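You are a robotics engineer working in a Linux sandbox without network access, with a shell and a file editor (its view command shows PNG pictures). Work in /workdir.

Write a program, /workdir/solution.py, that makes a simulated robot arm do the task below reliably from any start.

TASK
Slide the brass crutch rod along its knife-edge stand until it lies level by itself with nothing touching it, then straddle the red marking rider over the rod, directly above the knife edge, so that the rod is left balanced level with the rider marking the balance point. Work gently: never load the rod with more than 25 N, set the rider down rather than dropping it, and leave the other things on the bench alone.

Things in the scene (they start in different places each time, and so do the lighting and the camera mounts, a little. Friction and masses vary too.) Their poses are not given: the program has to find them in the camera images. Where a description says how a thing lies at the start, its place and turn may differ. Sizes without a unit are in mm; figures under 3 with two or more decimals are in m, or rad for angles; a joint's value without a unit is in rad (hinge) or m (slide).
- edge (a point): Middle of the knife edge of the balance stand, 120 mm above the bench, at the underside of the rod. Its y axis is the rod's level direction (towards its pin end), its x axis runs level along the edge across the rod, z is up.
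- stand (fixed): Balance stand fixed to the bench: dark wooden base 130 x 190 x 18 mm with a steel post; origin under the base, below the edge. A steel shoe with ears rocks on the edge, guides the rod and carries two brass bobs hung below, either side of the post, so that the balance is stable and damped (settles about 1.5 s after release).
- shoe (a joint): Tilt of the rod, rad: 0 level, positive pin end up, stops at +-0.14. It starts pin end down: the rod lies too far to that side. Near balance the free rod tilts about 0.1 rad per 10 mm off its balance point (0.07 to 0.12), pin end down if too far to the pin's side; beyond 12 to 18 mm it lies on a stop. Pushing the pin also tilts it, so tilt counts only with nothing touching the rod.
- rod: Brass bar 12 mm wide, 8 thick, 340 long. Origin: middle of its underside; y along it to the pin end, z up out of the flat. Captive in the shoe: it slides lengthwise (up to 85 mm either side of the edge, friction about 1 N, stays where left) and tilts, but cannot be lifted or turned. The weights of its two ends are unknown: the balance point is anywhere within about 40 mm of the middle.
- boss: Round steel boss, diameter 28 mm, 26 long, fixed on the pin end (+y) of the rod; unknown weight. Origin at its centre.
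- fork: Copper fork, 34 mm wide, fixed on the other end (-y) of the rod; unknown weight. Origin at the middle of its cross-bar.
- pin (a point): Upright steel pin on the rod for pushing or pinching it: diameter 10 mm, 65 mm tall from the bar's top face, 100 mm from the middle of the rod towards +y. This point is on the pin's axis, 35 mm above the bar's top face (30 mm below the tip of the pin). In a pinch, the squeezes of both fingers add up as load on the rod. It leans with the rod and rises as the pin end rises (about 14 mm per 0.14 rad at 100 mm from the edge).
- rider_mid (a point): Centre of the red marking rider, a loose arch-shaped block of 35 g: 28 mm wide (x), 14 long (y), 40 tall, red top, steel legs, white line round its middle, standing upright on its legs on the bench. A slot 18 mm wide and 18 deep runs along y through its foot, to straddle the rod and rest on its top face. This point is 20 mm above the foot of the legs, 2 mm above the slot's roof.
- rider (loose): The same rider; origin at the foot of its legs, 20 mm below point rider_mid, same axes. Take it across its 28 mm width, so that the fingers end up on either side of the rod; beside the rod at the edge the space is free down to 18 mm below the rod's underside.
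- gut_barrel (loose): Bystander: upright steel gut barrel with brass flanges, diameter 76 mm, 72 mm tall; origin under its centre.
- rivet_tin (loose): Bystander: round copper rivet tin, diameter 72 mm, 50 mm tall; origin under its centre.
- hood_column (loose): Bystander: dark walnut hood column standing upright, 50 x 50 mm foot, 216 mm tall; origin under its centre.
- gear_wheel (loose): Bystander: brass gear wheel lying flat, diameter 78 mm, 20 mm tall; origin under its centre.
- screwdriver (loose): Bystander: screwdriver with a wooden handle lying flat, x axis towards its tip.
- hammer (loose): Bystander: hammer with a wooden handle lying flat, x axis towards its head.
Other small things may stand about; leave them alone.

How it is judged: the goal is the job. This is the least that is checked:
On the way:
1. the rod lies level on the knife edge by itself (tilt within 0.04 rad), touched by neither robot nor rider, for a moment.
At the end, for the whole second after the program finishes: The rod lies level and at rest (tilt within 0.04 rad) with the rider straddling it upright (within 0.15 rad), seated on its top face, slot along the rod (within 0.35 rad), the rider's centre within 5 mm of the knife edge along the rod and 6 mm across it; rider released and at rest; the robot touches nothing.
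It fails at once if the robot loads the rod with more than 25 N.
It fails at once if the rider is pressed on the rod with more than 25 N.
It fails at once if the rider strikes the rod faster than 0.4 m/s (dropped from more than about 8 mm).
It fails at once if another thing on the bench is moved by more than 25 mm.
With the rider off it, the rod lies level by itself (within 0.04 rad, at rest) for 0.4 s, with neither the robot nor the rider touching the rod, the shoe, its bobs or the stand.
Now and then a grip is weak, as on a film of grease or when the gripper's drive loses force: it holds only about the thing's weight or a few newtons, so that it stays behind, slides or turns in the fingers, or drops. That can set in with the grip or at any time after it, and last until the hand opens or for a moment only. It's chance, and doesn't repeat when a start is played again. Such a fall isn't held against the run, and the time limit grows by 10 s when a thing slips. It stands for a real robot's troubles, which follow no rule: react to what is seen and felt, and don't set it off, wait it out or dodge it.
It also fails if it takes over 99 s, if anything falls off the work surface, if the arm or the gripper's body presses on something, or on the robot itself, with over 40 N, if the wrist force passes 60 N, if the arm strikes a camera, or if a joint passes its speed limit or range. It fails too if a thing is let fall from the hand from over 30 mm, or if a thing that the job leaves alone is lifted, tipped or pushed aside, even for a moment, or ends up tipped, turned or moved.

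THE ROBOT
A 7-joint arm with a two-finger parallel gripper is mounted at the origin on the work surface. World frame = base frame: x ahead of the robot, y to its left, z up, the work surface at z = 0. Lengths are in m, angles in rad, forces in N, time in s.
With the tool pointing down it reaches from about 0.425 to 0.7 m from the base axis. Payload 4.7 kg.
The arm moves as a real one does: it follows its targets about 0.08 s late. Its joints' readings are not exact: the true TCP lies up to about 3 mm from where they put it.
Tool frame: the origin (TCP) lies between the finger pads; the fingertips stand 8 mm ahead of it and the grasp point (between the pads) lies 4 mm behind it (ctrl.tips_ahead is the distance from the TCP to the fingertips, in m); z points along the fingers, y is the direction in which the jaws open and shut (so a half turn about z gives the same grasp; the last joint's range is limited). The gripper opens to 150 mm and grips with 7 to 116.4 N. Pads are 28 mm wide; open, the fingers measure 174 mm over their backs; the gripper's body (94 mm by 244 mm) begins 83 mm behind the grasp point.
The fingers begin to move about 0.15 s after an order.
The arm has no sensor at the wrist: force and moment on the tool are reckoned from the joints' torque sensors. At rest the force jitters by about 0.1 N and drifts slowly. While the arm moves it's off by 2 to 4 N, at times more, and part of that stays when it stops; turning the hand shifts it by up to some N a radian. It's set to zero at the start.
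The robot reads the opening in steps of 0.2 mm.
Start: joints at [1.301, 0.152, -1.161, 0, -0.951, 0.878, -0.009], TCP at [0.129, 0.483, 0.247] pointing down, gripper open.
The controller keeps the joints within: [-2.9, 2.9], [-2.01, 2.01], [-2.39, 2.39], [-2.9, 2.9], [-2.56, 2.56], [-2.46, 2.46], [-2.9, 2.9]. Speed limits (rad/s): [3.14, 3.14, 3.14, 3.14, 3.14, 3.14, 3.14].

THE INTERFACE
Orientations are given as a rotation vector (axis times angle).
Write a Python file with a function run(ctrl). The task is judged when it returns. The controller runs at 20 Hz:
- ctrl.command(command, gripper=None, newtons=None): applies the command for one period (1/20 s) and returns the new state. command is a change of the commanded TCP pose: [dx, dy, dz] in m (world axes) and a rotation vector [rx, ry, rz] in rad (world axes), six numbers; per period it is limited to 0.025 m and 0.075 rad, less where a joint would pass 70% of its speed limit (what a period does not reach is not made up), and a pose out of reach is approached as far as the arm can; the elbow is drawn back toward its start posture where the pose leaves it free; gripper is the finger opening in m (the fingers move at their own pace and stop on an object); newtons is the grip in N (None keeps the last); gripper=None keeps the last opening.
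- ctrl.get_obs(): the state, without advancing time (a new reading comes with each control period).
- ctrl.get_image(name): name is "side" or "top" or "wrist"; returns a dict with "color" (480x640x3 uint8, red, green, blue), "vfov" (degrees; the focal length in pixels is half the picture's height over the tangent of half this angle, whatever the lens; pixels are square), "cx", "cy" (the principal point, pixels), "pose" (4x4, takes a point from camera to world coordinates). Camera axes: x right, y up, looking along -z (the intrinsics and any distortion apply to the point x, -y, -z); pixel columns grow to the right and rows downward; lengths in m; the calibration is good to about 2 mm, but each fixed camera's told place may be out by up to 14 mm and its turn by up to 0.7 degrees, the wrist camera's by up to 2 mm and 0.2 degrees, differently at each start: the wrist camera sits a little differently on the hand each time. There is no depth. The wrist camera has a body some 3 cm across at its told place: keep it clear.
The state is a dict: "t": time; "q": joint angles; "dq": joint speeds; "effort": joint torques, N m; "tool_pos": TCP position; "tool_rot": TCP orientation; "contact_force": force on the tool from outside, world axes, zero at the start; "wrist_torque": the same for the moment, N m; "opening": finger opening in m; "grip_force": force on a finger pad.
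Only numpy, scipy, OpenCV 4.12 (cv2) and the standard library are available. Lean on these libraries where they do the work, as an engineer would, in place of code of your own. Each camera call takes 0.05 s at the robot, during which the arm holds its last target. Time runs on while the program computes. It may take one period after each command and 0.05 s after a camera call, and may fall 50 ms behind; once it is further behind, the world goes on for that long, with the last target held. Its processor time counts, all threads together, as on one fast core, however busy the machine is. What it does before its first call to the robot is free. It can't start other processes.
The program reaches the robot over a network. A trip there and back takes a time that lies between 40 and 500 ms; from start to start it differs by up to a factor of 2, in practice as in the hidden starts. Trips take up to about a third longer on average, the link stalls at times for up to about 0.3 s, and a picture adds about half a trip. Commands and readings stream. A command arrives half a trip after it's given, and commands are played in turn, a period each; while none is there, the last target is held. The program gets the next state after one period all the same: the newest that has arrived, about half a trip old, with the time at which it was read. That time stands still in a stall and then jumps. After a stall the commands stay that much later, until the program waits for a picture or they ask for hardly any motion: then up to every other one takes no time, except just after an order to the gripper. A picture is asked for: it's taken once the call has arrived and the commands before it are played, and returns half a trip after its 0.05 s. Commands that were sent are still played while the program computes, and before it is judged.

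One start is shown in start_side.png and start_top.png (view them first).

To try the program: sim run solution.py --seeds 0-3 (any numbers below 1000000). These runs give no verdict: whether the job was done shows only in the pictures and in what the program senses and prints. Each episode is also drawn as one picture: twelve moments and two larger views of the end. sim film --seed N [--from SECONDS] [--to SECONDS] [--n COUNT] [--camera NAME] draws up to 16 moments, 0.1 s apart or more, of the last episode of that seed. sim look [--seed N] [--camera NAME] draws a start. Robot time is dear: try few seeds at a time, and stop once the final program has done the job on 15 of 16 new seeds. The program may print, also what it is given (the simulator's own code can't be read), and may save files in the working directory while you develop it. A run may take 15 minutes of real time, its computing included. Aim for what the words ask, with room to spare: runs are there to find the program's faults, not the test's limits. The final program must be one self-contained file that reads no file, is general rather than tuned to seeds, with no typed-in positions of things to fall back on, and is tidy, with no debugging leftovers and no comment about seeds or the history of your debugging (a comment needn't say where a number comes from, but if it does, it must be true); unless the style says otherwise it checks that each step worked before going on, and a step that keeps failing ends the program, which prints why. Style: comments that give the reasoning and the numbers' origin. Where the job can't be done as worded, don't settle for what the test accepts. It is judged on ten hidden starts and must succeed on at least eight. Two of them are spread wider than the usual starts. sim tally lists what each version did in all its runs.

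View /workdir/start_side.png

View /workdir/start_top.png

```bash
cd /workdir; ls -la; sim --help; nproc; python3 -c "import scipy,cv2,numpy;print(scipy.__version__,cv2.__version__,numpy.__version__)"
```

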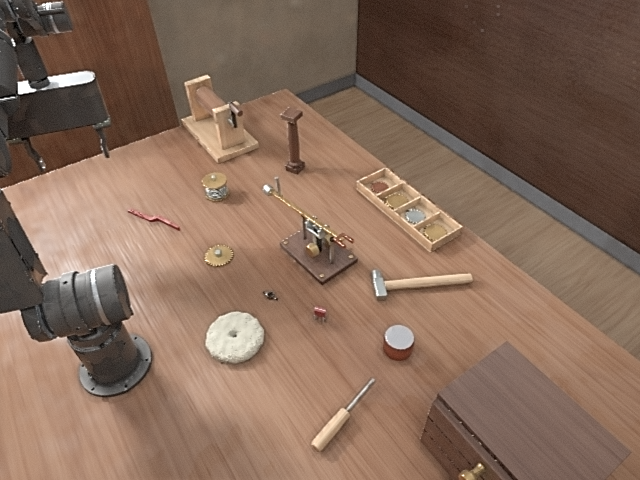

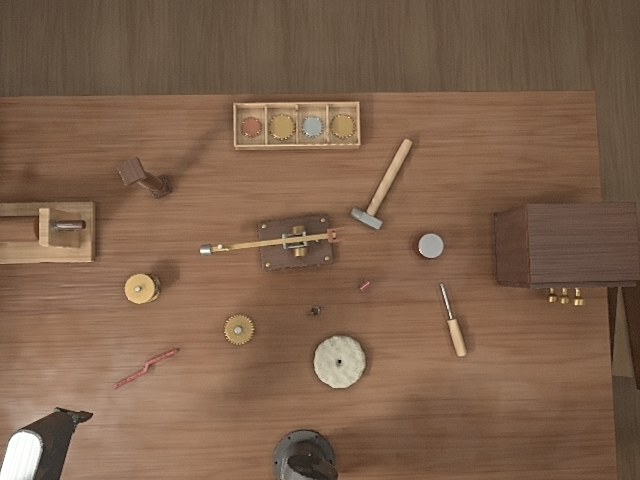

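```text
total 844
drwxr-xr-x  3 agent agent   4096 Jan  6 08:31 .
drwxr-xr-x 23 root  root    4096 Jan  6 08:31 ..
drwxr-xr-x  2 agent agent   4096 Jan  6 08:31 pics
-rw-r--r--  1 agent agent 452637 Jan  1  1970 start_side.png
-rw-r--r--  1 agent agent 393577 Jan  1  1970 start_top.png
usage: sim [-h] {run,look,film,tally} ...

positional arguments:
  {run,look,film,tally}

options:
  -h, --help            show this help message and exit
4
1.16.1 4.12.0 2.3.5
```

```bash
cd /workdir; sim run --help; sim look --help; sim film --help; sim tally --help; for s in 0 1 2 3 4 5; do sim look --seed $s --camera top; done; sim look --seed 0 --camera wrist; ls pics
```

```text
usage: sim run [-h] [--seeds SEEDS] [--film] program

positional arguments:
  program

options:
  -h, --help     show this help message and exit
  --seeds SEEDS
  --film
usage: sim look [-h] [--seed SEED] [--camera CAMERA]

options:
  -h, --help       show this help message and exit
  --seed SEED
  --camera CAMERA
usage: sim film [-h] [--seed SEED] [--from START] [--to STOP] [--n N]
                [--camera CAMERA]

options:
  -h, --help       show this help message and exit
  --seed SEED
  --from START
  --to STOP
  --n N
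  --camera CAMERA
usage: sim tally [-h] [program]

positional arguments:
  program

options:
  -h, --help  show this help message and exit
picture: /workdir/pics/look_1.png
picture: /workdir/pics/look_2.png
picture: /workdir/pics/look_3.png
picture: /workdir/pics/look_4.png
picture: /workdir/pics/look_5.png
picture: /workdir/pics/look_6.png
picture: /workdir/pics/look_7.png
look_1.png
look_2.png
look_3.png
look_4.png
look_5.png
look_6.png
look_7.png
```

```bash
cd /workdir; for s in 6 7 8 9 10 11; do sim look --seed $s --camera top; done; python3 -c "
import cv2,numpy as np
I=[cv2.imread(f'pics/look_{i}.png') for i in [1,2,3,4,5,6,8,9,10,11,12,13]]
print(I[0].shape)
cv2.imwrite('m.png',np.vstack([np.hstack(I[i*3:i*3+3]) for i in range(4)]))"
```

View /workdir/m.png

View /workdir/pics/look_7.png

```text
picture: /workdir/pics/look_8.png
picture: /workdir/pics/look_9.png
picture: /workdir/pics/look_10.png
picture: /workdir/pics/look_11.png
picture: /workdir/pics/look_12.png
picture: /workdir/pics/look_13.png
(480, 640, 3)
```

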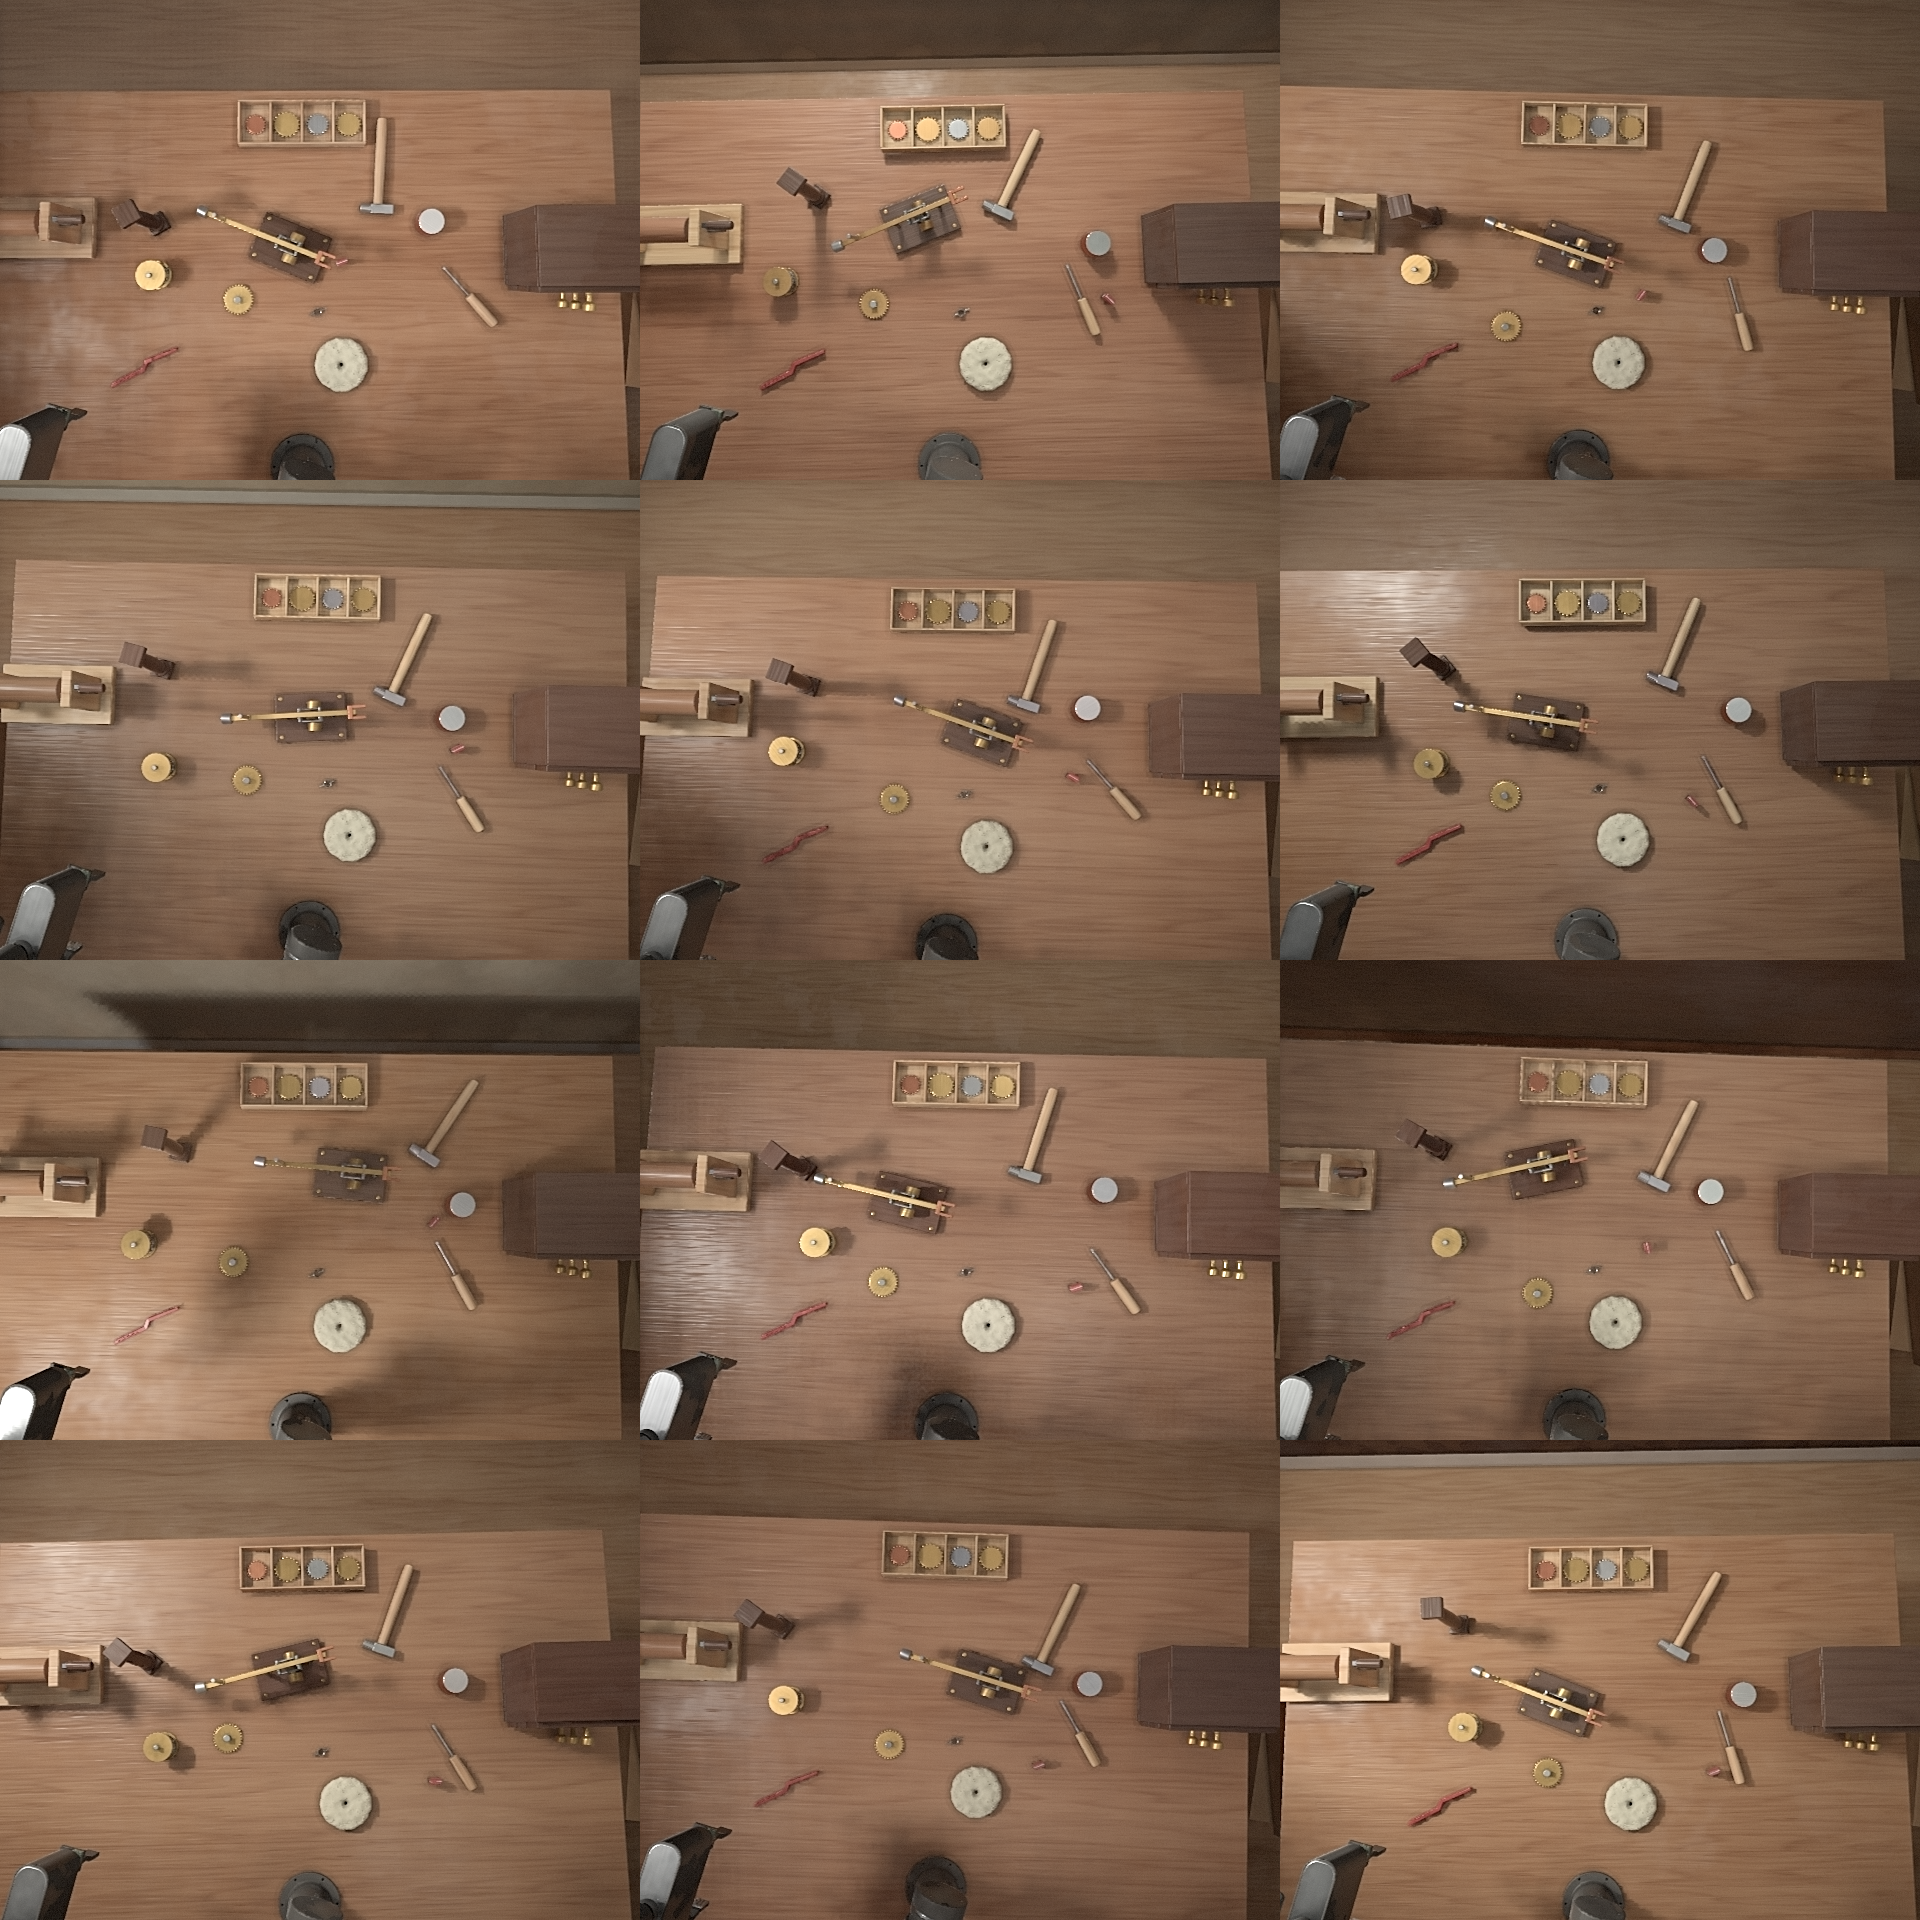

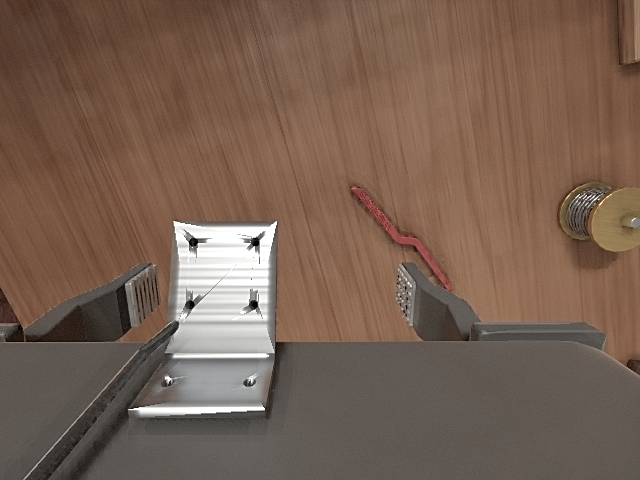

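```bash
cd /workdir; mkdir -p d; cat > probe.py <<'E'
import numpy as np, cv2, pickle
from scipy.spatial.transform import Rotation as R
np.set_printoptions(precision=4,suppress=True,linewidth=150)
def run(ctrl):
    o=ctrl.get_obs(); print(o, ctrl.tips_ahead, [a for a in dir(ctrl) if not a.startswith('_')])
    for n in ['top','side','wrist']:
        im=ctrl.get_image(n); print(n,{k:v for k,v in im.items() if k!='color'}, ctrl.get_obs()['t'])
    T=np.eye(4);T[:3,:3]=R.from_rotvec(o['tool_rot']).as_matrix();T[:3,3]=o['tool_pos']
    print(T, np.linalg.inv(T)@im['pose'])
    for i in range(12):
        o=ctrl.command([0,0,0.005 if i<4 else 0,0,0,0]); print(o['t'],o['tool_pos'])
E
sim run probe.py --seeds 0
```

```text
seed 0: ran (2.42 s)
  peaks (forces smoothed over 0.04 s; joint_speed as a share of its limit): {'wrist_N': 2.59, 'joint_speed': 0.1}
  printed:
    {'t': 0.0, 'q': array([ 1.3   ,  0.1583, -1.1609,  0.0044, -0.9562,  0.8807, -0.0093]), 'dq': array([-0.0042, -0.0017, -0.0015, -0.0006,  0.0013,  0.0067,  0.0003]), 'effort': array([ -0.0239, -28.6983,  34.6531,  -0.9116,   2.8247,  -0.0293,   0.023 ]), 'tool_pos': array([0.1266, 0.4805, 0.2426]), 'tool_rot': array([ 1.9057, -2.4797,  0.0083]), 'contact_force': array([0., 0., 0.]), 'wrist_torque': array([-0.0029, -0.0019, -0.0043]), 'grip_force': 0.0, 'opening': 0.149974} 0.008 ['MotionError', 'command', 'get_image', 'get_obs', 'tips_ahead']
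    top {'vfov': 54.65051208671531, 'cx': 320.88217336298914, 'cy': 241.32774085118461, 'pose': array([[-0.013 ,  0.9976, -0.0686,  0.5038],
           [-0.9999, -0.0129,  0.0024, -0.0457],
           [ 0.0015,  0.0687,  0.9976,  1.2477],
           [ 0.    ,  0.    ,  0.    ,  1.    ]])} 0.125
    side {'vfov': 52.14395399400542, 'cx': 325.24128977091283, 'cy': 237.43262186887986, 'pose': array([[ 0.8343,  0.398 , -0.3815,  0.0902],
           [-0.5513,  0.6009, -0.5788, -0.7803],
           [-0.0011,  0.6932,  0.7207,  1.0149],
           [ 0.    ,  0.    ,  0.    ,  1.    ]])} 0.2833
    wrist {'vfov': 70.6483707658707, 'cx': 314.3936437656679, 'cy': 237.61239361345292, 'pose': array([[ 0.9663,  0.2472,  0.0719,  0.1729],
           [-0.2574,  0.9319,  0.2554,  0.5551],
           [-0.0039, -0.2653,  0.9642,  0.4363],
           [ 0.    ,  0.    ,  0.    ,  1.    ]])} 0.4417
    [[-0.2573 -0.9663 -0.008   0.1266]
     [-0.9662  0.2574 -0.0129  0.4805]
     [ 0.0145  0.0044 -0.9999  0.2426]
     [ 0.      0.      0.      1.    ]] [[-0.     -0.9679 -0.2513 -0.0812]
     [-1.     -0.0001  0.0006 -0.0247]
     [-0.0006  0.2513 -0.9679 -0.195 ]
     [ 0.      0.      0.      1.    ]]
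    0.4917 [0.1266 0.4806 0.2427]
    0.5417 [0.1266 0.4806 0.2427]
    0.5917 [0.1266 0.4808 0.2439]
    0.6417 [0.1269 0.4816 0.2487]
    0.6917 [0.1272 0.4829 0.2556]
    0.7417 [0.1276 0.484  0.2617]
    0.7917 [0.1281 0.4847 0.2663]
    0.8417 [0.1286 0.4848 0.2674]
    0.8917 [0.1285 0.484  0.2664]
    0.9417 [0.1285 0.4833 0.2668]
    0.9917 [0.1287 0.4831 0.2672]
    1.0417 [0.1287 0.4828 0.2665]
seed 0 drawn, picture: /workdir/pics/film_1_0.png
1 run
```

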